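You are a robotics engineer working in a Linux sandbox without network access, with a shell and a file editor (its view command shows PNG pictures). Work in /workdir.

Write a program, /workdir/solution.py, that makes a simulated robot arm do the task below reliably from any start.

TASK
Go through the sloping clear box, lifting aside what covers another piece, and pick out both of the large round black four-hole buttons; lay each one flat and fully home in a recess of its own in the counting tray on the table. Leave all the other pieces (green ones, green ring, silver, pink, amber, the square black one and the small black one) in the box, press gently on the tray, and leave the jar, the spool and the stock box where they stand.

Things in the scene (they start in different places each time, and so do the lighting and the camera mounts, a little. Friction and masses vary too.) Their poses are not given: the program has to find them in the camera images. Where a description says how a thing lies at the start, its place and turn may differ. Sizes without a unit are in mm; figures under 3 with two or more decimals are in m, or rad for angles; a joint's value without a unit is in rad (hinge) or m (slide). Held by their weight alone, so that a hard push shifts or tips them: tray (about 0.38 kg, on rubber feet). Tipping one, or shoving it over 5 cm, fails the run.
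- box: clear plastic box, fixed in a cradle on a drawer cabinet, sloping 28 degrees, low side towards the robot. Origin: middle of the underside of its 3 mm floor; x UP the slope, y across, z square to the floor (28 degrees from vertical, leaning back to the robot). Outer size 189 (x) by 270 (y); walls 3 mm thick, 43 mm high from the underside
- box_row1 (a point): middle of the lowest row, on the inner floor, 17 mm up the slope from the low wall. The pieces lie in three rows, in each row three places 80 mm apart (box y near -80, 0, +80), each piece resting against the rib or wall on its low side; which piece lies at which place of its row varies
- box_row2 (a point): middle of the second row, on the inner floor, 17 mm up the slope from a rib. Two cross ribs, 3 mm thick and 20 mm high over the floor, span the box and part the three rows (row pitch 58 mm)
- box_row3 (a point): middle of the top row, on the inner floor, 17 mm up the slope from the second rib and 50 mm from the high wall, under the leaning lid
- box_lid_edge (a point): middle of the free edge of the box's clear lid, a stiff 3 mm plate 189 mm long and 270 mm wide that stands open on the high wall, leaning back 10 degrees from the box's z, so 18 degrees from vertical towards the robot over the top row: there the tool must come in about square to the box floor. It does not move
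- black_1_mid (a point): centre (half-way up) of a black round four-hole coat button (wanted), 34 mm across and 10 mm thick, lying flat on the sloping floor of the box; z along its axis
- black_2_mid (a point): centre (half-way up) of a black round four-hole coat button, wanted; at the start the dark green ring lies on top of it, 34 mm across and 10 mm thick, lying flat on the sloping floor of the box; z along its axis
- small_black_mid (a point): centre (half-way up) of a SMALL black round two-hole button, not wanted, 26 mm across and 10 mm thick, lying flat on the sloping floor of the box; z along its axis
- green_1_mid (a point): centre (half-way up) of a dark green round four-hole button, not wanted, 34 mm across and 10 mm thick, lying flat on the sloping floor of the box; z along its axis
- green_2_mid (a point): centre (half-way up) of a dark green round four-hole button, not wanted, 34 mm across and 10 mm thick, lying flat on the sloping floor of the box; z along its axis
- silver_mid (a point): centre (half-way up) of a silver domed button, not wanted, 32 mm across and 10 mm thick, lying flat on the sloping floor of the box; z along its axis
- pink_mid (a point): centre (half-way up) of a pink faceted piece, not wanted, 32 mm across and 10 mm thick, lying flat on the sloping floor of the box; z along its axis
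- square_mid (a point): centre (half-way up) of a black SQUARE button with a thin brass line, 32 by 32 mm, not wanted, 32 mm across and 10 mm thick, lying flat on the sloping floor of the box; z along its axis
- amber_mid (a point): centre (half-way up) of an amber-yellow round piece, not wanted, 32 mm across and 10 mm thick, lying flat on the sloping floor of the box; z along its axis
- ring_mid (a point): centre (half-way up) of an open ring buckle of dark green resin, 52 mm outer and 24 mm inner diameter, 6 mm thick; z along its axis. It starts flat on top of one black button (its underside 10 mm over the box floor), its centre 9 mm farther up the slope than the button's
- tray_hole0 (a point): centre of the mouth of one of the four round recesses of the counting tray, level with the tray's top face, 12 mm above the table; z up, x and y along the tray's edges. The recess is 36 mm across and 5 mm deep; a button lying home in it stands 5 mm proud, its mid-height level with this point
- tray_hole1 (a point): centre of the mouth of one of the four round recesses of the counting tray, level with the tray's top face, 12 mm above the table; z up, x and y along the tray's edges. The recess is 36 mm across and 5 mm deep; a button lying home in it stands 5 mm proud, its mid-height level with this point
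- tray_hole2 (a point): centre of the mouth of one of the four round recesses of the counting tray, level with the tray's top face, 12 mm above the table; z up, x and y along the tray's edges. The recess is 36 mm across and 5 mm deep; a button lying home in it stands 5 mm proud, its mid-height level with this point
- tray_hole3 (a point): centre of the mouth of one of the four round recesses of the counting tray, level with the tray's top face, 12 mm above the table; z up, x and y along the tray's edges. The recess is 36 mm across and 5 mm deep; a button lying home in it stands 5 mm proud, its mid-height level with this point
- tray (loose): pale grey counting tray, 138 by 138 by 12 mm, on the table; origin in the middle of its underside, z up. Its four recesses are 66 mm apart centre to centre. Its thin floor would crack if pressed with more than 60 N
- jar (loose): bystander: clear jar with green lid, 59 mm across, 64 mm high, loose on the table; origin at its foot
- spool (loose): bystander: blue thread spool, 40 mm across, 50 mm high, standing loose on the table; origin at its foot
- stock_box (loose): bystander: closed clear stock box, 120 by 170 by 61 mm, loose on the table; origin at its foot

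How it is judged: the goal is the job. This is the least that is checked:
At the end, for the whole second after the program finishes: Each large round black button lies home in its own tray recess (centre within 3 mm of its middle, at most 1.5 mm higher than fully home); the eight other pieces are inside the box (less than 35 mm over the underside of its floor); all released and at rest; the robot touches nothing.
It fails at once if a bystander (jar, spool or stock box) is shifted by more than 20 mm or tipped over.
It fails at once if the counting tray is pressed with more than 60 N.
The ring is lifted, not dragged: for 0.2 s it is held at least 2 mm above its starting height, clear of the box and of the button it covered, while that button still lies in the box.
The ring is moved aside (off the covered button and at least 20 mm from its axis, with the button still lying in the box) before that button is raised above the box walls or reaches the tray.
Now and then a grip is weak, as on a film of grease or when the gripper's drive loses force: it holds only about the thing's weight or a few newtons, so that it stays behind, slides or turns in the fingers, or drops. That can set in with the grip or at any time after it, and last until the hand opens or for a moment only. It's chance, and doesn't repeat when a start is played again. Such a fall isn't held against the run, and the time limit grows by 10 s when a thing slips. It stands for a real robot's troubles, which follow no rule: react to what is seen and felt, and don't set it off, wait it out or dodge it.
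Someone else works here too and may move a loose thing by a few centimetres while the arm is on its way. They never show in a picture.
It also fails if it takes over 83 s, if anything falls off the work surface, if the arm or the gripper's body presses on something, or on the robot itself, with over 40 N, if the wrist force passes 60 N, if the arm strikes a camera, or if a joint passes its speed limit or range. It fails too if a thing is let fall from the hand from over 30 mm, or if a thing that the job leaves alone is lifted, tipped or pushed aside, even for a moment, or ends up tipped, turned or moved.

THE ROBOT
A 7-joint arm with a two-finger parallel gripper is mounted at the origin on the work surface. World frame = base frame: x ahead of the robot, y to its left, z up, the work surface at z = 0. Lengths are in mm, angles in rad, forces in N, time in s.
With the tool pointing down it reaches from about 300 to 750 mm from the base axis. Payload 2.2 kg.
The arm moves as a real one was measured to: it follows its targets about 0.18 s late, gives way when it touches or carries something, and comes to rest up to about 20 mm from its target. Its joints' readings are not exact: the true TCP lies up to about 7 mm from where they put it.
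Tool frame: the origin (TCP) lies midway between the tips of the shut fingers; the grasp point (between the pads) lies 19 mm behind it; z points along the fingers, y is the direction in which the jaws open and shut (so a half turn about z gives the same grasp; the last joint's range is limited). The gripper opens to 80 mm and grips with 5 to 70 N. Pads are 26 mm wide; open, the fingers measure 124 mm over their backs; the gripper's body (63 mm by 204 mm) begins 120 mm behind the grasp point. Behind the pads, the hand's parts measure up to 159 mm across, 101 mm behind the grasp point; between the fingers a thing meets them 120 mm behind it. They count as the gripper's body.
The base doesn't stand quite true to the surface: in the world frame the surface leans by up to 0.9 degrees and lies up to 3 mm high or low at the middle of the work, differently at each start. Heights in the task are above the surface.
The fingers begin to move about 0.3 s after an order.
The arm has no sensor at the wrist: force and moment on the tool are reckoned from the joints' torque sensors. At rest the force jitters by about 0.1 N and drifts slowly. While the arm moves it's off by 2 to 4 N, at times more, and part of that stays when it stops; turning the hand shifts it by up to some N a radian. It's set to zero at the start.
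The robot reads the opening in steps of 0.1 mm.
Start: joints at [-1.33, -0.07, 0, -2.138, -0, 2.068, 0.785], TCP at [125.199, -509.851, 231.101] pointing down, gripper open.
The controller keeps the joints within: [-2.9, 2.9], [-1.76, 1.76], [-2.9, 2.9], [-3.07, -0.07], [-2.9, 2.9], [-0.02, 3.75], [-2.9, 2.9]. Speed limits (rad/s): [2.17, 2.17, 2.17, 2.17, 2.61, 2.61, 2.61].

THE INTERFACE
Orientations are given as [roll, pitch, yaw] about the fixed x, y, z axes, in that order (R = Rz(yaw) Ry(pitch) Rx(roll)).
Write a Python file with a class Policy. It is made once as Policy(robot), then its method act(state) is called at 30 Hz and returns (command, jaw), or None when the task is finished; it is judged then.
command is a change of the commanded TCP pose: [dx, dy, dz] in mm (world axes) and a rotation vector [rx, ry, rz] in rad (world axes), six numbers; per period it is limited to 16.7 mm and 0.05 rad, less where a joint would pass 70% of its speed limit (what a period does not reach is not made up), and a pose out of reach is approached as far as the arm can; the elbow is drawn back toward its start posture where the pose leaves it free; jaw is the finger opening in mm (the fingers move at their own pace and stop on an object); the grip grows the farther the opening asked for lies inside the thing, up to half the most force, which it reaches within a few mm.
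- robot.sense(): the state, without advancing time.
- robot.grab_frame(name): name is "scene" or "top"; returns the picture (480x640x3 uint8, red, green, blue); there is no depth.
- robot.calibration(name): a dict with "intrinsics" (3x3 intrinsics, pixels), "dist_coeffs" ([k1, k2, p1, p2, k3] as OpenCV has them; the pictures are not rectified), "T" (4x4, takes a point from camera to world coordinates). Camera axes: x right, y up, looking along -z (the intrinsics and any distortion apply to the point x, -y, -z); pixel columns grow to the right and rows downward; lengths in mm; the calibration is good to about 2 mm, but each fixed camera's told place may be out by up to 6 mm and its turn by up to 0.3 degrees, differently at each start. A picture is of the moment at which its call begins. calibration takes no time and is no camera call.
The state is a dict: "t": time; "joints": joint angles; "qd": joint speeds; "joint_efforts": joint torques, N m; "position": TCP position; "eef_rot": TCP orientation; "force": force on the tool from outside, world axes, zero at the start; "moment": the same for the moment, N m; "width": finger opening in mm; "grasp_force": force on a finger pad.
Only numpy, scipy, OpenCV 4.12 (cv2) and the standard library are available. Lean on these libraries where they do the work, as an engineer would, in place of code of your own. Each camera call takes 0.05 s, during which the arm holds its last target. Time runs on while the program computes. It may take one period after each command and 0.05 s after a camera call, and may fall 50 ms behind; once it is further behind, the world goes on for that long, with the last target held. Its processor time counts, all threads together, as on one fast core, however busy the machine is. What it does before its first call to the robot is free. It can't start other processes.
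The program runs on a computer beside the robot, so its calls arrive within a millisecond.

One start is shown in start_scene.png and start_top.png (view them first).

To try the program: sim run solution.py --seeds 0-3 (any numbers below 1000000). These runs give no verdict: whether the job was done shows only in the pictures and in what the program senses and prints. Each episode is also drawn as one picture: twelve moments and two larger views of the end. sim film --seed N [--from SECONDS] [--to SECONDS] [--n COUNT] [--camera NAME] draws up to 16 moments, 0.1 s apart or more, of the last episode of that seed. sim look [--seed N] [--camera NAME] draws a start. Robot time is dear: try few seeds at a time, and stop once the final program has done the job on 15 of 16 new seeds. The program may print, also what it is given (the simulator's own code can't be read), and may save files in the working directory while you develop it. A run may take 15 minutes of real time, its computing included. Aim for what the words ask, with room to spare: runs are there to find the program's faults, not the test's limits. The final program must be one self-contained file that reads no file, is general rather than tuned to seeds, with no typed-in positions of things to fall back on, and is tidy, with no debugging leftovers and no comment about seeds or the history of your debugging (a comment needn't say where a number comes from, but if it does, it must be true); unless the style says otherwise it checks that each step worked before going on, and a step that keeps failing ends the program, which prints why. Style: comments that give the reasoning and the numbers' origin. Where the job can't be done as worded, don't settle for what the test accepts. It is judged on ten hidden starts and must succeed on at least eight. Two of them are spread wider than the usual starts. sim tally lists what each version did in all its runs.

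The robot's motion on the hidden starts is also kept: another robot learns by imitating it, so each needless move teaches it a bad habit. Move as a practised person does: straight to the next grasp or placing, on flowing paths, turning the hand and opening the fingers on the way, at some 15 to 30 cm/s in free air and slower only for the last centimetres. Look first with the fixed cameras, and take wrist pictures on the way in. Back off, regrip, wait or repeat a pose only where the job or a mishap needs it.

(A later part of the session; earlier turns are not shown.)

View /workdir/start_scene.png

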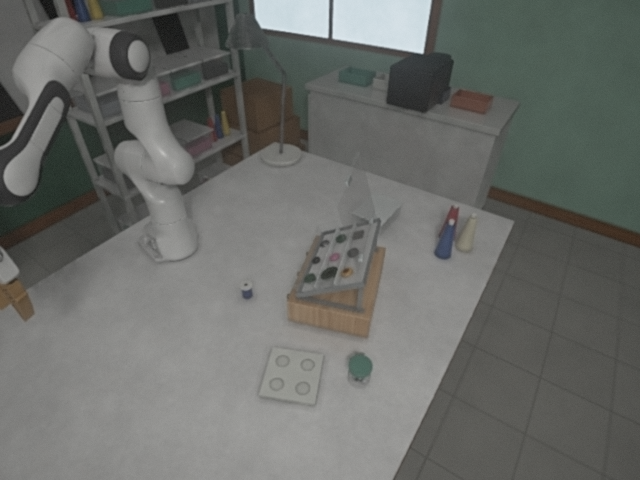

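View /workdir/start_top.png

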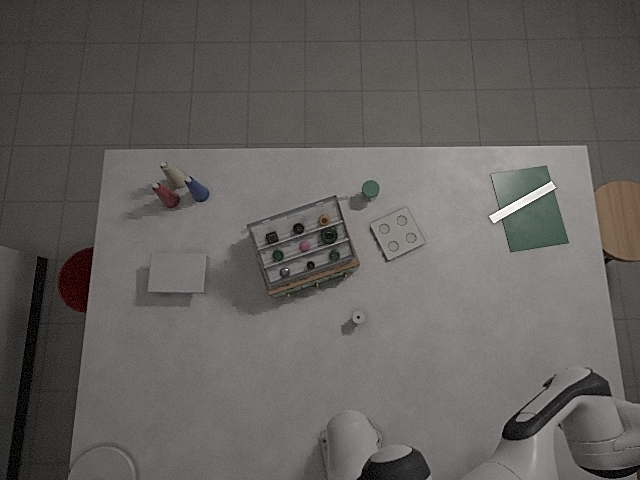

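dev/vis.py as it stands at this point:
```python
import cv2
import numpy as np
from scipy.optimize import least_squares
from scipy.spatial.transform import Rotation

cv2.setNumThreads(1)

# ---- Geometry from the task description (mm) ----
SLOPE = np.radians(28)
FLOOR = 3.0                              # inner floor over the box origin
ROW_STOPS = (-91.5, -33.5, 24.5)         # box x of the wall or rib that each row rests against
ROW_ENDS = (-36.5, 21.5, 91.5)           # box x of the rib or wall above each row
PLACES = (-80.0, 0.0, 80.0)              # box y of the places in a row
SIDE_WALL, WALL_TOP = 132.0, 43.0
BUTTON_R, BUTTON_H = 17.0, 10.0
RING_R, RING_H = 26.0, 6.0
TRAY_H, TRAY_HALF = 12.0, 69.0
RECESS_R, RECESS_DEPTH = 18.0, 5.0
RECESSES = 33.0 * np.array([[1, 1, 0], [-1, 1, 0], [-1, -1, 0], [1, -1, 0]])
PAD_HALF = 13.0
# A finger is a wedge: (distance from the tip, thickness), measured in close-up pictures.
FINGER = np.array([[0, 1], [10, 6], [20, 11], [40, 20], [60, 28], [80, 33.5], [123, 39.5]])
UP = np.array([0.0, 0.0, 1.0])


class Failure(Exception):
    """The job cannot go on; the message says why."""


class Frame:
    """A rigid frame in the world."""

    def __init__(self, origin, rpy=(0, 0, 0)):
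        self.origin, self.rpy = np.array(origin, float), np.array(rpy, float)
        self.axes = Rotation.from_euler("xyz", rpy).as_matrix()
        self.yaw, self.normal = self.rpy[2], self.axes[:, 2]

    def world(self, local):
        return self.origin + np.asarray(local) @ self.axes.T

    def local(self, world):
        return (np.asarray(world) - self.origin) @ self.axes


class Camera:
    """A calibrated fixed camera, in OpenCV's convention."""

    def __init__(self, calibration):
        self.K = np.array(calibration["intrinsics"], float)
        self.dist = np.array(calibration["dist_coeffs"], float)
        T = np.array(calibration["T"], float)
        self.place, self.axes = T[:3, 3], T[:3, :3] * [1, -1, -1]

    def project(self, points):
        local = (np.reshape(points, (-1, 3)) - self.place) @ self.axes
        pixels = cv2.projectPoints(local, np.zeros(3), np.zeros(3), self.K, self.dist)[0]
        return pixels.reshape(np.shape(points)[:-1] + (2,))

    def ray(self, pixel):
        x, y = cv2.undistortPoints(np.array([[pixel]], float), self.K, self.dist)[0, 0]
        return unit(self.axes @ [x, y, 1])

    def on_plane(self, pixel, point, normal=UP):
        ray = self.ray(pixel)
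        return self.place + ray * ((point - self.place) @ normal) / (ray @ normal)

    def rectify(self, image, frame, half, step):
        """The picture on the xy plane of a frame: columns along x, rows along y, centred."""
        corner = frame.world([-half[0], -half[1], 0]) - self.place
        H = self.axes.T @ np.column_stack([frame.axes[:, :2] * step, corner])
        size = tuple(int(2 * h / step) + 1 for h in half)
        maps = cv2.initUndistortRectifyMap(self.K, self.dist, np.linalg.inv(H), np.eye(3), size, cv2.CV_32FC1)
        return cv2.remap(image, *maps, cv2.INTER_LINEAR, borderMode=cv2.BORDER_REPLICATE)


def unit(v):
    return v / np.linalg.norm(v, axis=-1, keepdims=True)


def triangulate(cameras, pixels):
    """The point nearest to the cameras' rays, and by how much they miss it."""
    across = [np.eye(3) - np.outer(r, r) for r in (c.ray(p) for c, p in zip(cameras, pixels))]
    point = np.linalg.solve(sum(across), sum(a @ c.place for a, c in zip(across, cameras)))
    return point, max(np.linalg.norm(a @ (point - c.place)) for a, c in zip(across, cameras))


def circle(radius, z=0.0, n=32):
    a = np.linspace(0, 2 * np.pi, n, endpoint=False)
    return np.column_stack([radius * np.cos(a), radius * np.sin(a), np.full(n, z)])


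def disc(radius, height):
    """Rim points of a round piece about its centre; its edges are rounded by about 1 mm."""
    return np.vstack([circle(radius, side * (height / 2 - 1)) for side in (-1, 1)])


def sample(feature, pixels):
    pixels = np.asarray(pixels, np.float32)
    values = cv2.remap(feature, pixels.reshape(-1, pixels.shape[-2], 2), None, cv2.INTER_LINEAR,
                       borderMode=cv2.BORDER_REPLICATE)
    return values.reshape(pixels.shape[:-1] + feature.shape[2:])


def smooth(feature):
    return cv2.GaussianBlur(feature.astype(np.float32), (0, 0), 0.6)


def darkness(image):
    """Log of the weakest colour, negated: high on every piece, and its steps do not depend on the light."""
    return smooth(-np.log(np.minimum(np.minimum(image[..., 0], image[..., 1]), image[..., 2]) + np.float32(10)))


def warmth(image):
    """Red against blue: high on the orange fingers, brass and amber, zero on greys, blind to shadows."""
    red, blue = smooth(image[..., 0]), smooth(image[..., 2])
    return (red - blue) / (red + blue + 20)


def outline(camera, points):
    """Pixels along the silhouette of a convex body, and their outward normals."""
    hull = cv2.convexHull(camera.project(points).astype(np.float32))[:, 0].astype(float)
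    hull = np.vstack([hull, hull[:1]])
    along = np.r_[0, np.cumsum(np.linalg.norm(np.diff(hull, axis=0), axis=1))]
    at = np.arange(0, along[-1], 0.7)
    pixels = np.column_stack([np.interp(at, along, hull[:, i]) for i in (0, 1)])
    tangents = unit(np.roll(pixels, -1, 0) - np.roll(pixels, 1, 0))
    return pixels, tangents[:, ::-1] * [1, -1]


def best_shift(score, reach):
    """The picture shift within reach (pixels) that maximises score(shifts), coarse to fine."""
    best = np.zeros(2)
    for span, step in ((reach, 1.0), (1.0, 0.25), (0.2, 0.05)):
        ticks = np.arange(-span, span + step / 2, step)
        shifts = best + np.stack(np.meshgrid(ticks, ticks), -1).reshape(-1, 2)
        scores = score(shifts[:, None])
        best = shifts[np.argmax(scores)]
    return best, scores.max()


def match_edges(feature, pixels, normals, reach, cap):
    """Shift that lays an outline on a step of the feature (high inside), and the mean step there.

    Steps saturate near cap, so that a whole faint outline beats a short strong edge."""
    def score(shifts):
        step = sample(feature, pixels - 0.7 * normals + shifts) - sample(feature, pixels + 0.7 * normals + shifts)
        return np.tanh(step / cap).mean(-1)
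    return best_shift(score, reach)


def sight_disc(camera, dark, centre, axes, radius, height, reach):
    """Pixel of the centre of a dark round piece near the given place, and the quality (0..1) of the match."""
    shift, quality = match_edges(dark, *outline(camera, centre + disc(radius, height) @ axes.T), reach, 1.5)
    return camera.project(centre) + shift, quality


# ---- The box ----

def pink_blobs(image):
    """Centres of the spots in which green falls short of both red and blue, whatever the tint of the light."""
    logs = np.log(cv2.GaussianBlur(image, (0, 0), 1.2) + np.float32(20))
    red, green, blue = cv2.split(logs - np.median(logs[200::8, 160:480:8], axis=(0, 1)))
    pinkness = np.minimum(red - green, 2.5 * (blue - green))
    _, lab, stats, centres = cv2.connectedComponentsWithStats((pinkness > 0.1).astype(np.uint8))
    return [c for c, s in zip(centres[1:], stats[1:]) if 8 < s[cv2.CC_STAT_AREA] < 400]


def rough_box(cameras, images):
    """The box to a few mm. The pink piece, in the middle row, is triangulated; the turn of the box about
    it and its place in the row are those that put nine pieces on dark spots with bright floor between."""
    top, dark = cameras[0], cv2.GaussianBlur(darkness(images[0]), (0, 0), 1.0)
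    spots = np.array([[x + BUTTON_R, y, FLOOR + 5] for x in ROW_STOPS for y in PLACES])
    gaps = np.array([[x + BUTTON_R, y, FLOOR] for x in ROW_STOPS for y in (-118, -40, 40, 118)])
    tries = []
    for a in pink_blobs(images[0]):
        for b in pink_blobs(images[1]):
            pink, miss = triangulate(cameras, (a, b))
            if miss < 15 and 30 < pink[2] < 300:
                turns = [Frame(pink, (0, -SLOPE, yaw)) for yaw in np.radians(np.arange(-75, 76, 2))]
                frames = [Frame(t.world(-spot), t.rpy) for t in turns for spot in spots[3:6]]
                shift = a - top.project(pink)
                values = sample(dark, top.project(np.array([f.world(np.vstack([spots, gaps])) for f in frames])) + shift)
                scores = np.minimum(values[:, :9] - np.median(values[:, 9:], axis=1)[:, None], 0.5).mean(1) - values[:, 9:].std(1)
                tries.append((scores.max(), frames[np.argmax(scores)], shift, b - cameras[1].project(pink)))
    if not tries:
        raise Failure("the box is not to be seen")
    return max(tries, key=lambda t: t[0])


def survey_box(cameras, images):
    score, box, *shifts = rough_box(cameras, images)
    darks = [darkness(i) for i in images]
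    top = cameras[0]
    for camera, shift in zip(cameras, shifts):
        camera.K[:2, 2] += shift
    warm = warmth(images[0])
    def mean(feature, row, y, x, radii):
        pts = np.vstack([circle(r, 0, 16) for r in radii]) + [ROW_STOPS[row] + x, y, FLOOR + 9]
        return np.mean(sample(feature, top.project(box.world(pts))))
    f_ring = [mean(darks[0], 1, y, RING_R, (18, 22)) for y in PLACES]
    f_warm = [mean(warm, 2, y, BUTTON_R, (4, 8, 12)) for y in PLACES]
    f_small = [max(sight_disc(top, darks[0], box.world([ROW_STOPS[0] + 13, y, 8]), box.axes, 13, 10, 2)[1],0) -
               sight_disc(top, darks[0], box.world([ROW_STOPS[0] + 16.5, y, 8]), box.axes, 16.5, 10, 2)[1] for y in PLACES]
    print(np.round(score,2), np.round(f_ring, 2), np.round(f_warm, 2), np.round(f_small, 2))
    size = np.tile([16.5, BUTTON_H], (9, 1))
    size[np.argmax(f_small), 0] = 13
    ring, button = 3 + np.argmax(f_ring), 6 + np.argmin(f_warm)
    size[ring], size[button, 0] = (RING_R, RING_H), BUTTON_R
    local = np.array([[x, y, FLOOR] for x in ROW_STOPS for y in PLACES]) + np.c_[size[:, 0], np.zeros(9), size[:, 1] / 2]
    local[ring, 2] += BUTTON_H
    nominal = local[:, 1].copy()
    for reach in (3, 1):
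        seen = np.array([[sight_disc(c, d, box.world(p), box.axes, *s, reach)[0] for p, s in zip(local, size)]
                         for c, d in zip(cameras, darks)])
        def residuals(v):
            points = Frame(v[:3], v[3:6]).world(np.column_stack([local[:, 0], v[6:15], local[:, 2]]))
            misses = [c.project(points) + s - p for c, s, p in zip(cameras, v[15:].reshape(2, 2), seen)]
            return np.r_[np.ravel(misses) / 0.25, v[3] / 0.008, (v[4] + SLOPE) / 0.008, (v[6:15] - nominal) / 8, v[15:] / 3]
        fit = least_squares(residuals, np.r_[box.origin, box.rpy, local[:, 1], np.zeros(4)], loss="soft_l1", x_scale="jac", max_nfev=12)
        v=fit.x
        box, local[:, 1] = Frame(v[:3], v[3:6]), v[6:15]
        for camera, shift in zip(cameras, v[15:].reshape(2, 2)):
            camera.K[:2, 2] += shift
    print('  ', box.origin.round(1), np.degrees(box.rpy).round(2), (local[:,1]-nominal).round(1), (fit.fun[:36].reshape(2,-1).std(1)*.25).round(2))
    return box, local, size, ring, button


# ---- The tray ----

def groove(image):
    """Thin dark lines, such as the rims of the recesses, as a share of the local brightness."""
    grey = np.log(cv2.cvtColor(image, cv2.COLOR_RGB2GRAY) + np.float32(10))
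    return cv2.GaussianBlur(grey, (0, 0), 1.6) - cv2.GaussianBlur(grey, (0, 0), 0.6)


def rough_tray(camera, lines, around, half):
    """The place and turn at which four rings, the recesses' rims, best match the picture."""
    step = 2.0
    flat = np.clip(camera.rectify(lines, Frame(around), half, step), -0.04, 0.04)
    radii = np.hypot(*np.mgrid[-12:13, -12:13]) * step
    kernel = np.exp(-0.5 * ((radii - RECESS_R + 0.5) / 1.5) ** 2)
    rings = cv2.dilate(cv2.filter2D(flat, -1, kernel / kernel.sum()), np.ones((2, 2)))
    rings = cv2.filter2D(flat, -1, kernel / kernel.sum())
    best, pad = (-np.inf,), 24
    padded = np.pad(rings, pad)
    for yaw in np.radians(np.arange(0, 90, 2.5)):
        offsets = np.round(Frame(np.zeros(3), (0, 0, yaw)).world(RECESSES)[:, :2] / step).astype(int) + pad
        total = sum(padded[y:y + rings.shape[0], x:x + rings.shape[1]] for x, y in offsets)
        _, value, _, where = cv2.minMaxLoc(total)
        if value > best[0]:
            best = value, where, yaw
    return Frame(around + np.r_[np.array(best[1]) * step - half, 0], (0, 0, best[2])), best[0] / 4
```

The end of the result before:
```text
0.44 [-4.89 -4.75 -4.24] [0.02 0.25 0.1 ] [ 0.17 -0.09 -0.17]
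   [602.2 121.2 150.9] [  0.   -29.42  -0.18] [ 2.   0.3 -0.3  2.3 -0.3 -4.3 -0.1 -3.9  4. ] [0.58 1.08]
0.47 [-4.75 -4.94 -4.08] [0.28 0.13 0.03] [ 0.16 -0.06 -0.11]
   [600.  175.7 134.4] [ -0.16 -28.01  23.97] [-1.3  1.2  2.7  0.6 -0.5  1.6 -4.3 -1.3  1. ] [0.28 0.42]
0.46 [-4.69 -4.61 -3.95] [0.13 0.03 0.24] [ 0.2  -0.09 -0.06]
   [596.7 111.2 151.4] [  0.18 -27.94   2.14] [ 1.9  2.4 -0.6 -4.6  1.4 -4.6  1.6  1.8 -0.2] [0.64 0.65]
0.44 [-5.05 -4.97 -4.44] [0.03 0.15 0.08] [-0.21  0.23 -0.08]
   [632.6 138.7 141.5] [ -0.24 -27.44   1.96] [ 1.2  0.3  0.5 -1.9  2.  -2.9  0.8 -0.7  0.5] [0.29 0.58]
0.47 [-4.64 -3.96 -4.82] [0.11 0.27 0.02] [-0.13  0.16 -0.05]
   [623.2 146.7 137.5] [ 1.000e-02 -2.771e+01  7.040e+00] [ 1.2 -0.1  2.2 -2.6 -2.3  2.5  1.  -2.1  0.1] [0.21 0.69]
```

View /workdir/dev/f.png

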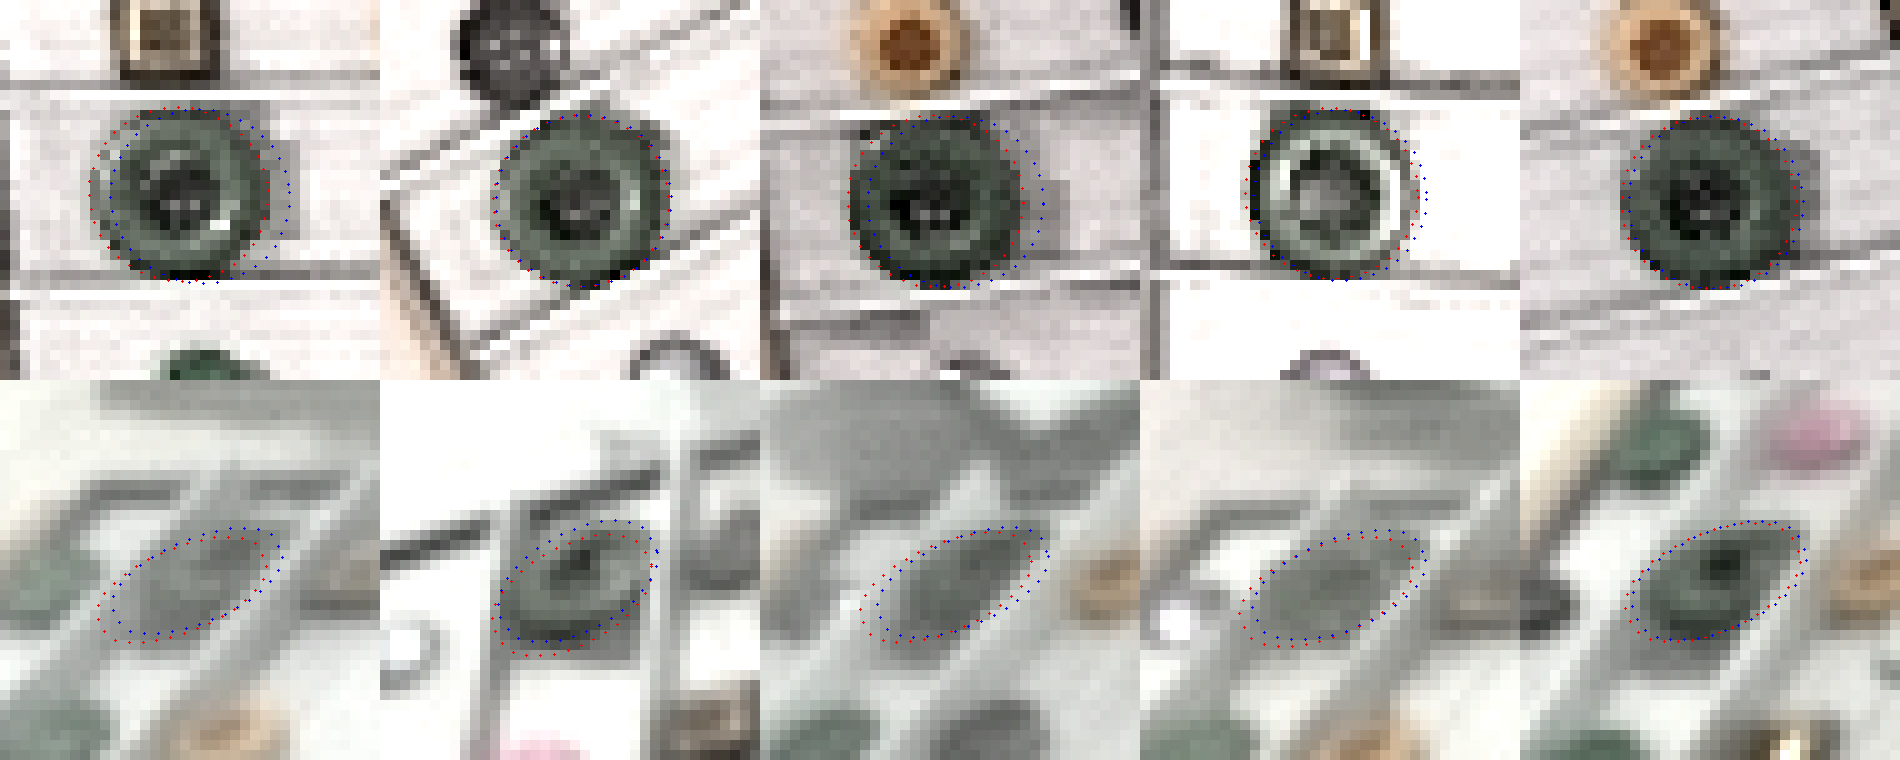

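```bash
cd /workdir; cat > solution.py <<'E'
"""Take the two large black buttons out of the sloping box and seat them in the counting tray.

Order of work: the free button goes to the tray, the ring is lifted into the place that button left
(the only spot where it lies flat and touches no other piece), then the uncovered button follows.

The cameras' and the arm's calibration errors add up to over 10 mm, while a button has 1 mm of play in
its recess. So every target is measured against the fingers or the held button in the same picture,
heights come from light touches, and a button is set on the rim of its recess and slid until it drops in.
Lengths are in mm, angles in rad, forces in N, times in s.
"""
import cv2
import numpy as np
from scipy.optimize import least_squares
from scipy.spatial.transform import Rotation

cv2.setNumThreads(1)

# ---- Geometry from the task description ----
SLOPE = np.radians(28)
FLOOR = 3.0                              # inner floor over the box origin
ROW_STOPS = (-91.5, -33.5, 24.5)         # box x of the wall or rib that each row rests against
PLACES = (-80.0, 0.0, 80.0)              # box y of the places in a row
BOX_HALF = np.array([94.5, 135.0])
WALL_TOP = 43.0
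LID_LENGTH, LID_LEAN = 189.0, np.radians(10)
BUTTON_R, BUTTON_H = 17.0, 10.0
RING_R, RING_H = 26.0, 6.0
TRAY_H, TRAY_HALF = 12.0, 69.0
RECESS_R = 18.0
RECESSES = 33.0 * np.array([[1, 1, 0], [-1, 1, 0], [-1, -1, 0], [1, -1, 0]])
PAD_HALF = 13.0
# A finger is a wedge: (distance from the tip, thickness), measured in close-up pictures.
FINGER = np.array([[0, 1], [10, 6], [20, 11], [40, 20], [60, 28], [80, 33.5], [123, 39.5]])
UP = np.array([0.0, 0.0, 1.0])


class Failure(Exception):
    """The job cannot go on; the message says why."""


class Mishap(Exception):
    """A step went wrong, and can be tried again after a new look."""


def unit(v):
    return v / np.linalg.norm(v, axis=-1, keepdims=True)


class Frame:
    """A rigid frame in the world."""

    def __init__(self, origin, rpy=(0, 0, 0)):
        self.origin, self.rpy = np.array(origin, float), np.array(rpy, float)
        self.axes = Rotation.from_euler("xyz", rpy).as_matrix()
        self.yaw, self.normal = self.rpy[2], self.axes[:, 2]

    def world(self, local):
        return self.origin + np.asarray(local) @ self.axes.T

    def local(self, world):
        return (np.asarray(world) - self.origin) @ self.axes


def circle(radius, z=0.0, n=32):
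    a = np.linspace(0, 2 * np.pi, n, endpoint=False)
    return np.column_stack([radius * np.cos(a), radius * np.sin(a), np.full(n, z)])


def disc(radius, height):
    """Rim points of a round piece about its centre, allowing 1 mm for its rounded edges."""
    return np.vstack([circle(radius, side * (height / 2 - 1)) for side in (-1, 1)])


def finger(side, opening, length=np.inf):
    """Corner points of one finger in the tool frame, up to the given length from its tip."""
    return np.array([[x, side * (opening / 2 + y), -d] for d, thick in FINGER if d <= length
                     for x in (-PAD_HALF, PAD_HALF) for y in (0, thick)])


# =============================== Pictures ===============================

class Camera:
    """A fixed camera in OpenCV's convention; shift (pixels) makes it agree with the other camera."""

    def __init__(self, calibration):
        self.K = np.array(calibration["intrinsics"], float)
        self.dist = np.array(calibration["dist_coeffs"], float)
        T = np.array(calibration["T"], float)
        self.place, self.axes = T[:3, 3], T[:3, :3] * [1, -1, -1]
        self.shift = np.zeros(2)

    def project(self, points):
        local = (np.reshape(points, (-1, 3)) - self.place) @ self.axes
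        pixels = cv2.projectPoints(local, np.zeros(3), np.zeros(3), self.K, self.dist)[0]
        return pixels.reshape(np.shape(points)[:-1] + (2,)) + self.shift

    def ray(self, pixel):
        x, y = cv2.undistortPoints(np.array([[pixel - self.shift]], float), self.K, self.dist)[0, 0]
        return unit(self.axes @ [x, y, 1])

    def on_plane(self, pixel, point, normal=UP):
        ray = self.ray(pixel)
        return self.place + ray * ((point - self.place) @ normal) / (ray @ normal)

    def rectify(self, image, frame, half, step):
        """The picture laid on the xy plane of a frame: columns along x, rows along y, origin in the middle."""
        corner = frame.world([-half[0], -half[1], 0]) - self.place
        H = self.axes.T @ np.column_stack([frame.axes[:, :2] * step, corner])
        size = tuple(int(2 * h / step) + 1 for h in half)
        K = self.K + np.column_stack([np.zeros((3, 2)), [*self.shift, 0]])
        maps = cv2.initUndistortRectifyMap(K, self.dist, np.linalg.inv(H), np.eye(3), size, cv2.CV_32FC1)
        return cv2.remap(image, *maps, cv2.INTER_LINEAR, borderMode=cv2.BORDER_REPLICATE)


def triangulate(cameras, pixels):
    """The point nearest to the cameras' rays, and by how much they miss it."""
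    across = [np.eye(3) - np.outer(r, r) for r in (c.ray(p) for c, p in zip(cameras, pixels))]
    point = np.linalg.solve(sum(across), sum(a @ c.place for a, c in zip(across, cameras)))
    return point, max(np.linalg.norm(a @ (point - c.place)) for a, c in zip(across, cameras))


def sample(feature, pixels):
    pixels = np.asarray(pixels, np.float32)
    values = cv2.remap(feature, pixels.reshape(-1, pixels.shape[-2], 2), None, cv2.INTER_LINEAR,
                       borderMode=cv2.BORDER_REPLICATE)
    return values.reshape(pixels.shape[:-1])


def smooth(feature, sigma=0.6):
    return cv2.GaussianBlur(feature.astype(np.float32), (0, 0), sigma)


def darkness(image):
    """Minus the log of the weakest colour: high on every piece, with steps that do not depend on the light."""
    red, green, blue = cv2.split(image)
    return smooth(-np.log(np.minimum(np.minimum(red, green), blue) + np.float32(10)))


def warmth(image):
    """Red against blue: high on the orange fingers, brass and amber, zero on greys, blind to shadows."""
    red, blue = smooth(image[..., 0]), smooth(image[..., 2])
    return (red - blue) / (red + blue + 20)


def grooves(image):
    """Thin dark lines, such as the rims of the recesses, as a share of the local brightness."""
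    grey = np.log(cv2.cvtColor(image, cv2.COLOR_RGB2GRAY) + np.float32(10))
    return smooth(grey, 1.6) - smooth(grey)


def hull(camera, points):
    return cv2.convexHull(camera.project(points).astype(np.float32))


def depth_in(polygon, pixels):
    """How far each pixel lies inside a polygon; negative outside."""
    return np.array([cv2.pointPolygonTest(polygon, (float(u), float(v)), True) for u, v in pixels])


def outline(camera, points):
    """Pixels along the silhouette of a convex body, and their outward normals."""
    corners = hull(camera, points)[:, 0].astype(float)
    corners = np.vstack([corners, corners[:1]])
    along = np.r_[0, np.cumsum(np.linalg.norm(np.diff(corners, axis=0), axis=1))]
    at = np.arange(0, along[-1], 0.7)
    pixels = np.column_stack([np.interp(at, along, corners[:, i]) for i in (0, 1)])
    tangents = unit(np.roll(pixels, -1, 0) - np.roll(pixels, 1, 0))
    return pixels, tangents[:, ::-1] * [1, -1]


def best_shift(score, reach):
    """The shift within reach (pixels) that maximises score(shifts), found coarse to fine, and that score."""
    best = np.zeros(2)
    for span, step in ((reach, 1.0), (1.0, 0.25), (0.2, 0.05)):
        ticks = np.arange(-span, span + step / 2, step)
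        shifts = best + np.stack(np.meshgrid(ticks, ticks), -1).reshape(-1, 2)
        scores = score(shifts[:, None])
        best = shifts[np.argmax(scores)]
    return best, scores.max()


def match_edges(feature, pixels, normals, reach, cap):
    """The shift that lays an outline on a step of the feature (high inside), and the match's quality (0..1).

    Steps saturate near cap, so that a whole faint outline beats a short strong edge."""
    def score(shifts):
        inside, outside = (sample(feature, pixels + side * normals + shifts) for side in (-0.7, 0.7))
        return np.tanh((inside - outside) / cap).mean(-1)
    return best_shift(score, reach)


def sight_disc(camera, dark, centre, axes, size, reach, hidden=()):
    """The pixel of the centre of a dark round piece near the given place, and the match's quality."""
    pixels, normals = outline(camera, centre + disc(*size) @ axes.T)
    shown = np.ones(len(pixels), bool)
    for body in hidden:
        shown &= depth_in(hull(camera, body), pixels) < -1.5
    if shown.sum() < 8:
        return camera.project(centre), 0.0
    shift, quality = match_edges(dark, pixels[shown], normals[shown], reach, 1.5)
    return camera.project(centre) + shift, quality


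def sight_fingers(camera, warm, tool, opening, reach):
    """The pixel of the TCP, from the outlines of the last 60 mm of both fingers, and the match's quality."""
    pixels, normals = [], []
    for side in (-1, 1):
        p, n = outline(camera, tool.world(finger(side, opening)))
        keep = depth_in(hull(camera, tool.world(finger(side, opening, 60))), p) > -0.1
        keep &= depth_in(hull(camera, tool.world(finger(-side, opening))), p) < -1.5
        pixels.append(p[keep])
        normals.append(n[keep])
    shift, quality = match_edges(warm, np.vstack(pixels), np.vstack(normals), reach, 0.1)
    return camera.project(tool.origin) + shift, quality


def pink_spots(image):
    """Centres of the spots in which green falls short of both red and blue, whatever the light's tint."""
    logs = np.log(cv2.GaussianBlur(image, (0, 0), 1.2) + np.float32(20))
    red, green, blue = cv2.split(logs - np.median(logs[200::8, 160:480:8], axis=(0, 1)))
    pink = np.minimum(red - green, 2.5 * (blue - green)) > 0.12
    _, _, stats, centres = cv2.connectedComponentsWithStats(pink.astype(np.uint8))
    return [c for c, area in zip(centres[1:], stats[1:, cv2.CC_STAT_AREA]) if 8 < area < 400]


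def rough_box(cameras, images, dark):
    """The box to a few mm, and the shifts that make the cameras agree on it.

    The pink piece, in the middle row, is triangulated. The box's turn about it and its place in the row
    are those that put nine pieces on dark spots of the top picture, with even floor between them."""
    spots = np.array([[x + BUTTON_R, y, FLOOR + 5] for x in ROW_STOPS for y in PLACES])
    gaps = np.array([[x + BUTTON_R, y, FLOOR] for x in ROW_STOPS for y in (-118, -40, 40, 118)])
    turns = [Frame(np.zeros(3), (0, -SLOPE, yaw)) for yaw in np.radians(np.arange(-75, 76, 2))]
    layouts = [(turn, spot) for turn in turns for spot in spots[3:6]]
    points = np.array([turn.world(np.vstack([spots, gaps]) - spot) for turn, spot in layouts])
    dark, tries = smooth(dark, 1.0), []
    in_top, in_scene = (pink_spots(image) for image in images)
    for pair in [(a, b) for a in in_top for b in in_scene]:
        pink, miss = triangulate(cameras, pair)
        if miss < 15 and 30 < pink[2] < 300:
            shifts = [pixel - camera.project(pink) for camera, pixel in zip(cameras, pair)]
            values = sample(dark, cameras[0].project(pink + points) + shifts[0])
            pieces, floor = values[:, :9], values[:, 9:]
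            scores = np.minimum(pieces - np.median(floor, axis=1)[:, None], 0.5).mean(1) - floor.std(1)
            turn, spot = layouts[np.argmax(scores)]
            tries.append((scores.max() - 0.005 * miss, Frame(pink - turn.world(spot), turn.rpy), shifts))
    if not tries or max(t[0] for t in tries) < 0.15:
        raise Failure("the box and its pieces are not to be seen")
    return max(tries, key=lambda t: t[0])[1:]


def survey_box(cameras, images):
    """The box's frame, the centres of the nine topmost pieces in it, and which are the ring and the free button.

    As the start pictures show, the small button lies in the lowest row, the ring in the middle one, and
    the free black button shares the top row with the amber piece and the brass-lined square."""
    darks, warm, top = [darkness(image) for image in images], warmth(images[0]), cameras[0]
    box, shifts = rough_box(cameras, images, darks[0])
    for camera, shift in zip(cameras, shifts):
        camera.shift = shift

    def along_row(feature, row, radius, radii):
        rings = np.vstack([circle(r, FLOOR + BUTTON_H, 16) for r in radii])
        return [sample(feature, top.project(box.world(rings + [ROW_STOPS[row] + radius, y, 0]))).mean() for y in PLACES]

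    def fit_in_lowest_row(radius):
        return np.array([sight_disc(top, darks[0], box.world([ROW_STOPS[0] + radius, y, FLOOR + 5]), box.axes,
                                    (radius, BUTTON_H), 2)[1] for y in PLACES])

    small = np.argmax(fit_in_lowest_row(13) - fit_in_lowest_row(16.5))
    ring = 3 + np.argmax(along_row(darks[0], 1, RING_R, (18, 22)))      # only the ring is dark that far out
    button = 6 + np.argmin(along_row(warm, 2, BUTTON_R, (4, 8, 12)))    # neither amber nor brass
    sizes = np.tile([16.5, BUTTON_H], (9, 1))                           # the others are 32 or 34 mm across
    sizes[small, 0], sizes[button, 0], sizes[ring] = 13, BUTTON_R, (RING_R, RING_H)
    xs = np.repeat(ROW_STOPS, 3) + sizes[:, 0]
    zs = FLOOR + sizes[:, 1] / 2 + BUTTON_H * (np.arange(9) == ring)
    ys = places = np.tile(PLACES, 3)

    # Fit the box, each piece's place along its row and the cameras' shifts to the outlines. The scene
    # camera counts for less, since ribs and shadows blur its outlines. The box leans 0.9 degrees at most.
    for reach in (3, 1):
        centres = box.world(np.column_stack([xs, ys, zs]))
        seen = [np.array([sight_disc(camera, dark, c, box.axes, size, reach)[0] for c, size in zip(centres, sizes)])
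                for camera, dark in zip(cameras, darks)]

        def residuals(v):
            points = Frame(v[:3], v[3:6]).world(np.column_stack([xs, v[6:15], zs]))
            misses = [(camera.project(points) - camera.shift + shift - pixels) / sigma
                      for camera, shift, pixels, sigma in zip(cameras, v[15:].reshape(2, 2), seen, (0.2, 0.6))]
            return np.r_[np.ravel(misses), (v[3:5] + [0, SLOPE]) / 0.006, (v[6:15] - places) / 4, v[15:] / 0.7]

        start = np.r_[box.origin, box.rpy, ys, cameras[0].shift, cameras[1].shift]
        v = least_squares(residuals, start, loss="soft_l1", x_scale="jac", max_nfev=15).x
        box, ys = Frame(v[:3], v[3:6]), v[6:15]
        cameras[0].shift, cameras[1].shift = v[15:].reshape(2, 2)
    return box, np.column_stack([xs, ys, zs]), ring, button


def rough_tray(camera, lines, around, half):
    """The frame of the tray's top face to 2 mm: where four rings, the recesses' rims, best match the picture."""
    step, pad = 2.0, 24
    flat = np.clip(camera.rectify(lines, Frame(around), half, step), -0.04, 0.04)
    kernel = np.exp(-0.5 * ((np.hypot(*np.mgrid[-12:13, -12:13]) * step - RECESS_R + 0.5) / 1.5) ** 2)
    rings = np.pad(cv2.filter2D(flat, -1, kernel / kernel.sum()), pad)
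    tries = []
    for yaw in np.radians(np.arange(0, 90, 2.5)):
        offsets = np.round(Frame(np.zeros(3), (0, 0, yaw)).world(RECESSES)[:, :2] / step).astype(int) + pad
        total = sum(rings[y:y + flat.shape[0], x:x + flat.shape[1]] for x, y in offsets)
        _, value, _, where = cv2.minMaxLoc(total)
        tries.append((value, where, yaw))
    _, where, yaw = max(tries)
    return Frame(around + np.r_[np.array(where) * step - half, 0], (0, 0, yaw))


def fit_tray(camera, lines, tray, hidden=(), reach=2):
    """The tray's frame refined in its own plane on the rims that are not hidden, and the match's quality."""
    rims = np.vstack([circle(RECESS_R - 0.3) + centre for centre in RECESSES])
    shown = np.ones(len(rims), bool)
    for body in hidden:
        shown &= depth_in(hull(camera, body), camera.project(tray.world(rims))) < -3
    if shown.sum() < 24:
        return tray, 0.0
    turns, fits = np.radians([-2, 0, 2]), []

    def fit(yaw):
        pixels = camera.project(Frame(tray.origin, (0, 0, yaw)).world(rims[shown]))
        return best_shift(lambda shifts: np.tanh(sample(lines, pixels + shifts) / 0.08).mean(-1), reach)

    a, b, _ = np.polyfit(turns, [fit(tray.yaw + turn)[1] for turn in turns], 2)
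    yaw = tray.yaw + np.clip(-b / (2 * min(a, -1e-6)), 2 * turns[0], 2 * turns[-1])
    shift, quality = fit(yaw)
    return Frame(camera.on_plane(camera.project(tray.origin) + shift, tray.origin), (0, 0, yaw)), quality


# =============================== Motion ===============================

PERIOD = 1 / 30
FAST, BRISK, SLOW, CREEP = 280.0, 150.0, 50.0, 18.0     # mm/s: free air, near things, last centimetres, to touch
TURN_RATE = 0.9                                         # rad/s
# Franka arm: modified Denavit-Hartenberg rows (a, d, alpha). The TCP's distance matches the reported poses.
LINKS = ((0, 333, 0), (0, 0, -np.pi / 2), (0, 316, np.pi / 2), (82.5, 0, np.pi / 2),
         (-82.5, 384, -np.pi / 2), (0, 0, np.pi / 2), (88, 0, np.pi / 2))
FLANGE, TCP = 107.0, 312.3
SPEED_LIMITS = np.array([2.17, 2.17, 2.17, 2.17, 2.61, 2.61, 2.61])
# Springs and joint friction of a model that reproduces a logged free motion of the arm to about 0.5 mm.
JOINT_SPRINGS = np.diag([40.0, 30, 50, 25, 35, 25, 10])         # N m/rad
FLANGE_SPRINGS = np.diag([4e-4] * 3 + [15.0] * 3)               # 400 N/m with lengths in mm; N m/rad
JOINT_FRICTION = np.array([0.45, 1.05, 0.6, 1.0, 0.9, 0.6, 0.5])  # N m


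def jacobians(joints):
    """Jacobians of the flange and of the TCP."""
    T, frames = np.eye(4), []
    for (a, d, alpha), q in zip(LINKS, joints):
        c, s, ca, sa = np.cos(q), np.sin(q), np.cos(alpha), np.sin(alpha)
        T = T @ [[c, -s, 0, a], [s * ca, c * ca, -sa, -d * sa], [s * sa, c * sa, ca, d * ca], [0, 0, 0, 1]]
        frames.append(T)
    axes, origins = np.array(frames)[:, :3, 2], np.array(frames)[:, :3, 3]
    return [np.vstack([np.cross(axes, origins[6] + length * axes[6] - origins).T, axes.T]) for length in (FLANGE, TCP)]


def tool_rpy(pose):
    """A pose is [x, y, z, yaw, tilt]; a positive tilt points the fingers from straight down towards yaw."""
    return np.pi, -pose[4], pose[3]


def attitude(pose):
    return Rotation.from_euler("xyz", tool_rpy(pose))


class Arm:
    """Plans flowing paths and makes the soft, sticky arm follow them.

    A path is a sum of straight legs whose speeds fade into each other, which rounds the corners.
    The gains were tuned on the arm model above, with its friction varied by 30 %."""
    BLEND, LAG = 0.45, 0.26
    P, I, D = np.repeat([1.0, 0.35], 3), np.repeat([5.0, 1.6], 3), np.repeat([0.085, 0.03], 3)

    def __init__(self, state):
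        self.state, self.jaw, self.clock = state, state["width"], 0.0
        self.base = np.r_[state["position"], state["eef_rot"][2], 0.0]
        self.goal, self.legs, self.free_at = self.base.copy(), [], 0.0
        self.sent = state["position"].copy(), Rotation.from_euler("xyz", state["eef_rot"])
        self.history = [np.r_[state["t"], self.base]]
        self.error, self.integral, self.sliding = np.zeros(6), np.zeros(6), np.zeros(7)
        self.push = 0.0     # downward force; while it is set, the height is left to the contact

    @property
    def position(self):
        return self.state["position"]

    def go(self, pose, speed):
        """Add a leg to the path."""
        step = pose - self.goal
        duration = max(np.linalg.norm(step[:3]) / speed, np.linalg.norm(step[3:]) / TURN_RATE, PERIOD)
        start = max(self.clock, self.free_at)
        self.legs.append((start, duration, step))
        self.goal, self.free_at = np.array(pose, float), start + duration

    def go_by(self, step, speed):
        self.go(self.goal + np.r_[step, 0, 0], speed)

    def shift(self, step):
        """Move the rest of the path, blended into the motion under way."""
        self.legs.append((self.clock, max(np.linalg.norm(step) / SLOW, PERIOD), np.r_[step, 0, 0]))
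        self.goal = self.goal + np.r_[step, 0, 0]

    def brake(self):
        """Drop the rest of the path and come smoothly to a stop."""
        self.legs = [(start, min(duration, self.clock - start), step * min(1, (self.clock - start) / duration))
                     for start, duration, step in self.legs if start < self.clock]
        self.goal, self.free_at = self.base + sum(leg[2] for leg in self.legs), self.clock

    def stay(self):
        """After a slow touch: take the place reached as the end of the path."""
        self.base = self.goal = np.r_[self.position, self.goal[3:]]
        self.legs, self.free_at, self.error[:3] = [], self.clock, 0
        self.history = [np.r_[self.state["t"], self.base]]

    def left(self):
        """Time until the last leg begins to fade."""
        return self.free_at - self.clock

    def planned(self, clock):
        def ramp(t):    # integral of a smooth step that takes BLEND
            u = min(max(t / self.BLEND, 0), 1)
            return self.BLEND * u ** 3 * (1 - u / 2) + max(t - self.BLEND, 0)
        return self.base + sum(step * (ramp(clock - start) - ramp(clock - start - duration)) / duration
                               for start, duration, step in self.legs)

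    def command(self):
        """This period's change of the commanded pose."""
        now, ahead = self.planned(self.clock), self.planned(self.clock + PERIOD)
        self.clock += PERIOD
        self.history = self.history[-30:] + [np.r_[self.state["t"], now]]
        past = np.array(self.history).T
        due = np.array([np.interp(self.state["t"] - self.LAG, past[0], column) for column in past[1:]])
        actual = Rotation.from_euler("xyz", self.state["eef_rot"])
        error = np.r_[due[:3] - self.position, (attitude(due) * actual.inv()).as_rotvec()]
        advance = np.r_[ahead[:3] - now[:3], (attitude(ahead) * attitude(now).inv()).as_rotvec()]
        if self.push:
            now[2], error[2] = self.position[2], 0
        self.integral = np.clip(self.integral + self.I * error * PERIOD, *np.outer([-1, 1], [20] * 3 + [0.06] * 3))
        lead = self.P * error + self.integral + self.D * (error - self.error) / PERIOD
        self.error = error

        # Stretch the springs by most of each joint's friction, the way that joint is about to move,
        # and by the force asked for.
        flange, J = jacobians(self.state["joints"])
        inverse = np.linalg.pinv(J)
        turn = inverse @ (advance + self.I / 3 * error * PERIOD)
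        self.sliding += (np.sign(turn) - self.sliding) * (1 - np.exp(-abs(turn) / 0.0015))
        torque = 0.8 * JOINT_FRICTION * self.sliding - J[2] * self.push / 1000
        lead += J @ np.linalg.solve(JOINT_SPRINGS + flange.T @ FLANGE_SPRINGS @ flange, torque)

        # Stay inside the controller's limits, so that it never drops part of a command.
        position, rotation = self.sent
        step = np.r_[now[:3] + lead[:3] - position,
                     (Rotation.from_rotvec(lead[3:]) * attitude(now) * rotation.inv()).as_rotvec()]
        step /= max(1, np.linalg.norm(step[:3]) / 16, np.linalg.norm(step[3:]) / 0.048,
                    np.max(abs(inverse @ step) / (0.6 * SPEED_LIMITS * PERIOD)))
        self.sent = position + step[:3], Rotation.from_rotvec(step[3:]) * rotation
        return step
E
cp solution.py dev/base.py
cat > dev/task.py <<'E'


# =============================== The job ===============================

HOVER = 62.0        # tips over the box floor for travel: 22 mm above the walls
PROUD = 4.5         # a held button stands this far out of the tips, so that it can enter its 5 mm recess
UPHILL = 2.5        # the pads sit this far up the slope from a button's centre: 6.5 mm clear of the rib
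SHORT = 4.0         # a button is set down this far short of its recess, so that its drop can be felt
PRESS = 5.0         # N on the tray while sliding


def hand_points(opening):
    """Points on the fingers, the gripper's body and the wrist, in the tool frame."""
    body = [[x, y, z] for x in (-32, 32) for y in np.linspace(-102, 102, 5) for z in (-139, -200)]
    return np.vstack([finger(-1, opening), finger(1, opening), body, circle(55, -260, 8), circle(55, -330, 8)])


def clearance(box, pose, opening):
    """About how far a hand beside the box stays from it, from its lid and from the cabinet under it."""
    points = Frame(pose[:3], tool_rpy(pose)).world(hand_points(opening))
    local = box.local(points)
    level = Frame(box.origin, (0, 0, box.yaw)).local(points)
    # The cabinet is measured in the pictures: it reaches 115 mm towards the robot and 145 mm to the sides.
    block = np.column_stack([abs(level[:, :2]) - [115, 145], local[:, 2] - WALL_TOP])
    lid = abs(Frame([BOX_HALF[0], 0, WALL_TOP], (0, LID_LEAN, 0)).local(local) - [0, 0, LID_LENGTH / 2])
    return min(np.linalg.norm(np.maximum(d, 0), axis=1).min() for d in (block, lid - [2, BOX_HALF[1], LID_LENGTH / 2]))


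class Piece:
    def __init__(self, name, centre, size):
        self.name, self.centre, self.size = name, centre, size


class Policy:
    def __init__(self, robot):
        self.robot = robot
        self.top, self.scene = self.cameras = [Camera(robot.calibration(name)) for name in ("top", "scene")]
        self.arm = Arm(robot.sense())
        self.offset = np.zeros(3)   # where the cameras see the TCP, less where the joints put it
        self.floor_error = 0.0      # how much higher the box floor was felt than seen
        self.used = []              # centres of the filled recesses, in the tray's frame
        self.steps = self.job()

    def act(self, state):
        self.arm.state = state
        try:
            next(self.steps)
        except StopIteration:
            return None
        except Failure as reason:
            print("Stopped:", reason)
            return None
        return self.arm.command(), self.arm.jaw

    def picture(self, name):
        state = self.robot.sense()
        return self.robot.grab_frame(name), Frame(state["position"] + self.offset, state["eef_rot"])

    def pose(self, seen, yaw, tilt=0.0):
        return np.r_[seen - self.offset, yaw, tilt]

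    def box_pose(self, x, y, height):
        return self.pose(self.box.world([x, y, FLOOR + self.floor_error + height]), self.box.yaw, SLOPE)

    def survey(self):
        images = [self.picture(name)[0] for name in ("top", "scene")]
        self.box, centres, ring, button = survey_box(self.cameras, images)
        self.still_warm = [np.maximum(warmth(image), 0) for image in images]
        lines = [grooves(image) for image in images]
        tray = rough_tray(self.top, lines[0], np.array([500, 0, TRAY_H]), (300, 600))
        fits = [fit_tray(camera, l, tray, reach=reach) for camera, l, reach in zip(self.cameras, lines, (2, 8))]
        origin, miss = triangulate(self.cameras, [c.project(f[0].origin) for c, f in zip(self.cameras, fits)])
        self.tray = fit_tray(self.scene, lines[1], Frame(origin, fits[1][0].rpy))[0]
        log('survey', self.box.origin, np.degrees(self.box.rpy), centres[button], centres[ring], 'tray', self.tray.origin, miss, [f[1] for f in fits], [np.degrees(f[0].yaw) for f in fits])
        return centres[button], centres[ring]

    def follow(self, left=0.0):
        while self.arm.left() > left:
            yield

    def settle(self, tolerance, patience=1.0):
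        arm = self.arm
        while arm.left() > -arm.BLEND - patience:
            if arm.left() < -arm.BLEND / 2 and np.linalg.norm(arm.goal[:3] - arm.position) < tolerance:
                return
            yield

    def touch(self, down):
        """Follow the path until the hand is held up; False if the path ends first."""
        arm, forces = self.arm, []
        while arm.left() > -arm.BLEND - arm.LAG:
            forces.append(-arm.state["force"] @ down)
            speed = (jacobians(arm.state["joints"])[1] @ arm.state["qd"])[:3] @ down
            rise = np.mean(forces[-2:]) - np.median(forces[-14:-4] or forces)
            log('  t', rise, speed, arm.error[:3] @ down, arm.position @ down, v=2)
            if speed < CREEP / 3 and (rise > 2.5 or arm.error[:3] @ down > 2.5):
                arm.stay()
                return True
            yield
        return False

    def aim(self, centre, size):
        """On the way in, see the fingers and the piece, and bend the path by what was wrong."""
        pixels, tools = [], []
        for name, camera, still in zip(("top", "scene"), self.cameras, self.still_warm):
            image, tool = self.picture(name)
            pixel, quality = sight_fingers(camera, warmth(image) - still, tool, self.arm.state["width"], 8)
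            if name == "top":
                seen, q = sight_disc(camera, darkness(image), self.box.world(centre), self.box.axes, size, 2,
                                     [tool.world(finger(s, self.arm.state["width"])) for s in (-1, 1)])
                log('piece', self.box.local(camera.on_plane(seen, self.box.world(centre), self.box.normal)) - centre, q)
            log(name, pixel - camera.project(tool.origin), quality)
            pixels.append(pixel - camera.project(tool.origin))
            yield
        seen, miss = triangulate(self.cameras, [c.project(tool.origin) + p for c, p in zip(self.cameras, pixels)])
        self.arm.shift(tool.origin - seen)
        self.offset = self.offset + seen - tool.origin
        log('offset', self.offset, miss)

    def grip(self, width):
        arm = self.arm
        arm.jaw = width - 12
        start = arm.state["t"]
        while arm.state["grasp_force"] < 15 and arm.state["t"] < start + 1.0:
            yield
        log('grip', arm.state["width"], arm.state["grasp_force"], self.box.local(arm.position + self.offset))

    def release(self, opening):
        arm = self.arm
        width, arm.jaw = arm.state["width"], opening
        while arm.state["width"] < width + 1:
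            yield

    def pick_button(self, centre):
        arm = self.arm
        x, y = centre[0] + UPHILL, centre[1]
        arm.jaw = 2 * BUTTON_R + 12
        arm.go(self.box_pose(x, y, HOVER + 15), FAST)
        arm.go(self.box_pose(x, y, 45), 70)
        yield from self.follow(0.12)
        yield from self.aim(centre, (BUTTON_R, BUTTON_H))
        arm.go(self.box_pose(x, y, 20), 70)
        arm.go(self.box_pose(x, y, 7), SLOW)
        yield from self.follow()
        arm.go(self.box_pose(x, y, -8), CREEP)
        yield from self.follow(arm.left() - 0.4)
        ok = yield from self.touch(-self.box.normal)
        felt = self.box.local(arm.position + self.offset)
        log('floor', ok, felt - [x, y, FLOOR])
        self.floor_error = felt[2] - FLOOR
        arm.go(self.box_pose(x, y, PROUD), SLOW)
        yield from self.settle(2.5)
        yield from self.grip(2 * BUTTON_R)
        self.held = -(self.box.world(centre + [0, 0, self.floor_error]) - self.offset - arm.position) @ self.box.axes * [-1, 1, 1]
        self.held[1] = 0
        log('held', self.held)
        arm.go(self.box_pose(x + 1, y, HOVER), BRISK)

    def move_ring(self, centre, target):
        arm = self.arm
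        x, y = centre[:2]
        arm.jaw = 2 * RING_R + 9
        arm.go(self.box_pose(x, y, HOVER + 10), FAST)
        arm.go(self.box_pose(x, y, 45), 70)
        yield from self.follow(0.12)
        yield from self.aim(centre, (RING_R, RING_H))
        arm.go(self.box_pose(x, y, 22), 70)
        arm.go(self.box_pose(x, y, 8), SLOW)
        yield from self.settle(3)
        yield from self.grip(2 * RING_R)
        arm.go(self.box_pose(x + 1, y, 42), 110)
        x, y = ROW_STOPS[2] + RING_R + 3, np.clip(target[1], -73, 73)
        arm.go(self.box_pose(x, y, 42), 200)
        arm.go(self.box_pose(x, y, 18), 90)
        arm.go(self.box_pose(x, y, 1), SLOW)
        yield from self.settle(3)
        yield from self.release(2 * RING_R + 7)
        arm.go(self.box_pose(x, y, 45), BRISK)
        yield from self.follow()

    def gate(self, inside, outside):
        """The pose at which a straight way between a pose over the box and one beside it clears the walls."""
        a, b = (self.box.local(p[:3] + self.offset) for p in (inside, outside))
        with np.errstate(divide="ignore"):
            share = min(1, *((np.sign(b - a)[:2] * (BOX_HALF + 45) - a[:2]) / (b - a)[:2]))
        x, y, z = a + share * (b - a)
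        return self.box_pose(min(x, 20), y, max(z - FLOOR, HOVER))

    def tray_yaw(self, point):
        toward = self.scene.place - point
        return np.arctan2(toward[1], toward[0])

    def choose_recess(self):
        def cost(local):
            point = self.tray.world(local)
            room = min(clearance(self.box, self.pose(point + UP * z, self.tray_yaw(point)), 46) for z in (0, 40, 80))
            return 10 * max(35 - room, 0) - np.linalg.norm((point - self.scene.place)[:2])
        return min((r for r in RECESSES if all(np.linalg.norm(r - u) > 20 for u in self.used)), key=cost)

    def look_at_tray(self, reach):
        image, tool = self.picture("scene")
        width = self.arm.state["width"]
        fingers = [tool.world(finger(s, width)) for s in (-1, 1)]
        hidden = fingers + [tool.world(self.held + disc(BUTTON_R, BUTTON_H)), tool.world(hand_points(width)[56:])]
        hidden += [self.tray.world(u + disc(BUTTON_R, BUTTON_H)) for u in self.used]
        tray, q = fit_tray(self.scene, grooves(image), self.tray, hidden)
        log('tray', tray.origin - self.tray.origin, np.degrees(tray.yaw - self.tray.yaw), q)
        p, q = sight_fingers(self.scene, warmth(image), tool, width, reach)
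        log('fingers', self.scene.on_plane(p, tool.origin) - tool.origin, q)
        centre = tool.world(self.held)
        p, q = sight_disc(self.scene, darkness(image), centre, tool.axes, (BUTTON_R, BUTTON_H), reach, fingers)
        log('button', self.scene.on_plane(p, centre) - centre, q)
        return p, centre

    def seat(self):
        arm = self.arm
        recess = self.choose_recess()
        mouth = self.tray.world(recess)
        yaw = self.tray_yaw(mouth)
        back = np.array([np.cos(yaw), np.sin(yaw), 0])
        tool = Frame(np.zeros(3), (np.pi, 0, yaw))
        rim = mouth + SHORT * back + UP * BUTTON_H / 2 - tool.world(self.held)
        above = self.pose(rim + UP * 80, yaw)
        gate = self.gate(arm.goal, above)
        arm.go(gate, FAST)
        arm.go(above, FAST)
        arm.go(self.pose(rim + UP * 30, yaw), BRISK)
        arm.go(self.pose(rim + UP * 14, yaw), SLOW)
        yield from self.follow(-0.1)
        p, centre = self.look_at_tray(5)
        miss = self.scene.on_plane(p, centre) - centre
        arm.shift(-miss)
        self.offset = self.offset + miss
        arm.go_by(-UP * 7, 30)
        arm.go_by(-UP * 17, CREEP)
        yield from self.follow(arm.left() - 0.4)
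        ok = yield from self.touch(-UP)
        log('rim', ok, arm.position + self.offset - rim)
        arm.push = PRESS
        top = arm.position[2]
        p, centre = self.look_at_tray(3)
        seen = self.scene.on_plane(p, mouth + UP * BUTTON_H / 2)
        way = (mouth - seen) * [1, 1, 0]
        log('way', way @ tool.axes)
        start = arm.position.copy()
        arm.go_by(way + 1.0 * unit(way), 6)
        for a in np.arange(0, 5 * np.pi, np.pi / 4):
            r = 1 + a / (2 * np.pi) * 1.0
            arm.go(np.r_[start + way + r * (unit(way) * np.cos(a) + np.cross(UP, unit(way)) * np.sin(a)), yaw, 0], 6)
        while arm.position[2] > top - 2 and arm.left() > -0.5:
            log('  s', (arm.position - start - way) @ tool.axes, arm.state["force"] @ tool.axes, v=2)
            yield
        log('drop', (arm.position - start - way) @ tool.axes)
        arm.stay()
        yield from self.release(2 * BUTTON_R + 12)
        log('released', (arm.position - start - way) @ tool.axes)
        arm.push = 0.0
        arm.stay()
        self.used.append(recess)
        arm.go_by(UP * 80, BRISK)
        yield from self.follow(0.2)

    def job(self):
        arm = self.arm
        button, ring = self.survey()
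        yield from self.pick_button(button)
        yield from self.seat()
        arm.go(self.gate(self.box_pose(*ring[:2], HOVER), arm.goal), FAST)
        yield from self.move_ring(ring, button)
        yield from self.pick_button(np.array([ROW_STOPS[1] + BUTTON_R, ring[1], FLOOR + BUTTON_H / 2]))
        yield from self.seat()
        yield from self.settle(5)
        self.picture("top"), self.picture("scene")
E
cat > dev/wrap.py <<'E'

import pickle as _pk, glob as _gl
_T=[0];_V=2
def log(*a,v=1):
    if v<=_V: print('%.2f'%_T[0],*[x if isinstance(x,(str,bool)) else np.round(np.asarray(x,float),2).tolist() for x in a])
class _Rec:
    def __init__(s,r): s.r=r; s.pics=[]; s.sense=r.sense; s.calibration=r.calibration
    def grab_frame(s,n):
        st=s.r.sense(); im=s.r.grab_frame(n); s.pics.append((n,st,im)); return im
_P=Policy
class Policy(_P):
    def __init__(s,robot):
        s.rec=_Rec(robot); s.L=[]; super().__init__(s.rec)
    def act(s,st):
        _T[0]=st['t']
        try: c=super().act(st)
        except Exception:
            import traceback; print(traceback.format_exc()); c=None
        a=s.arm; s.L.append(dict(st,err=a.error.copy(),sent=a.sent[0].copy(),I=a.integral.copy(),jaw=a.jaw,push=a.push))
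        if c is None:
            fn='/workdir/data/run%03d.pkl'%len(_gl.glob('/workdir/data/run*.pkl')); print(fn)
            _pk.dump(dict(log=s.L,pics=s.rec.pics,cal={n:s.rec.calibration(n) for n in('scene','top')}),open(fn,'wb'))
        return c
E
cat dev/base.py dev/task.py dev/wrap.py > dev/run.py; sim run dev/run.py --seeds 0
```

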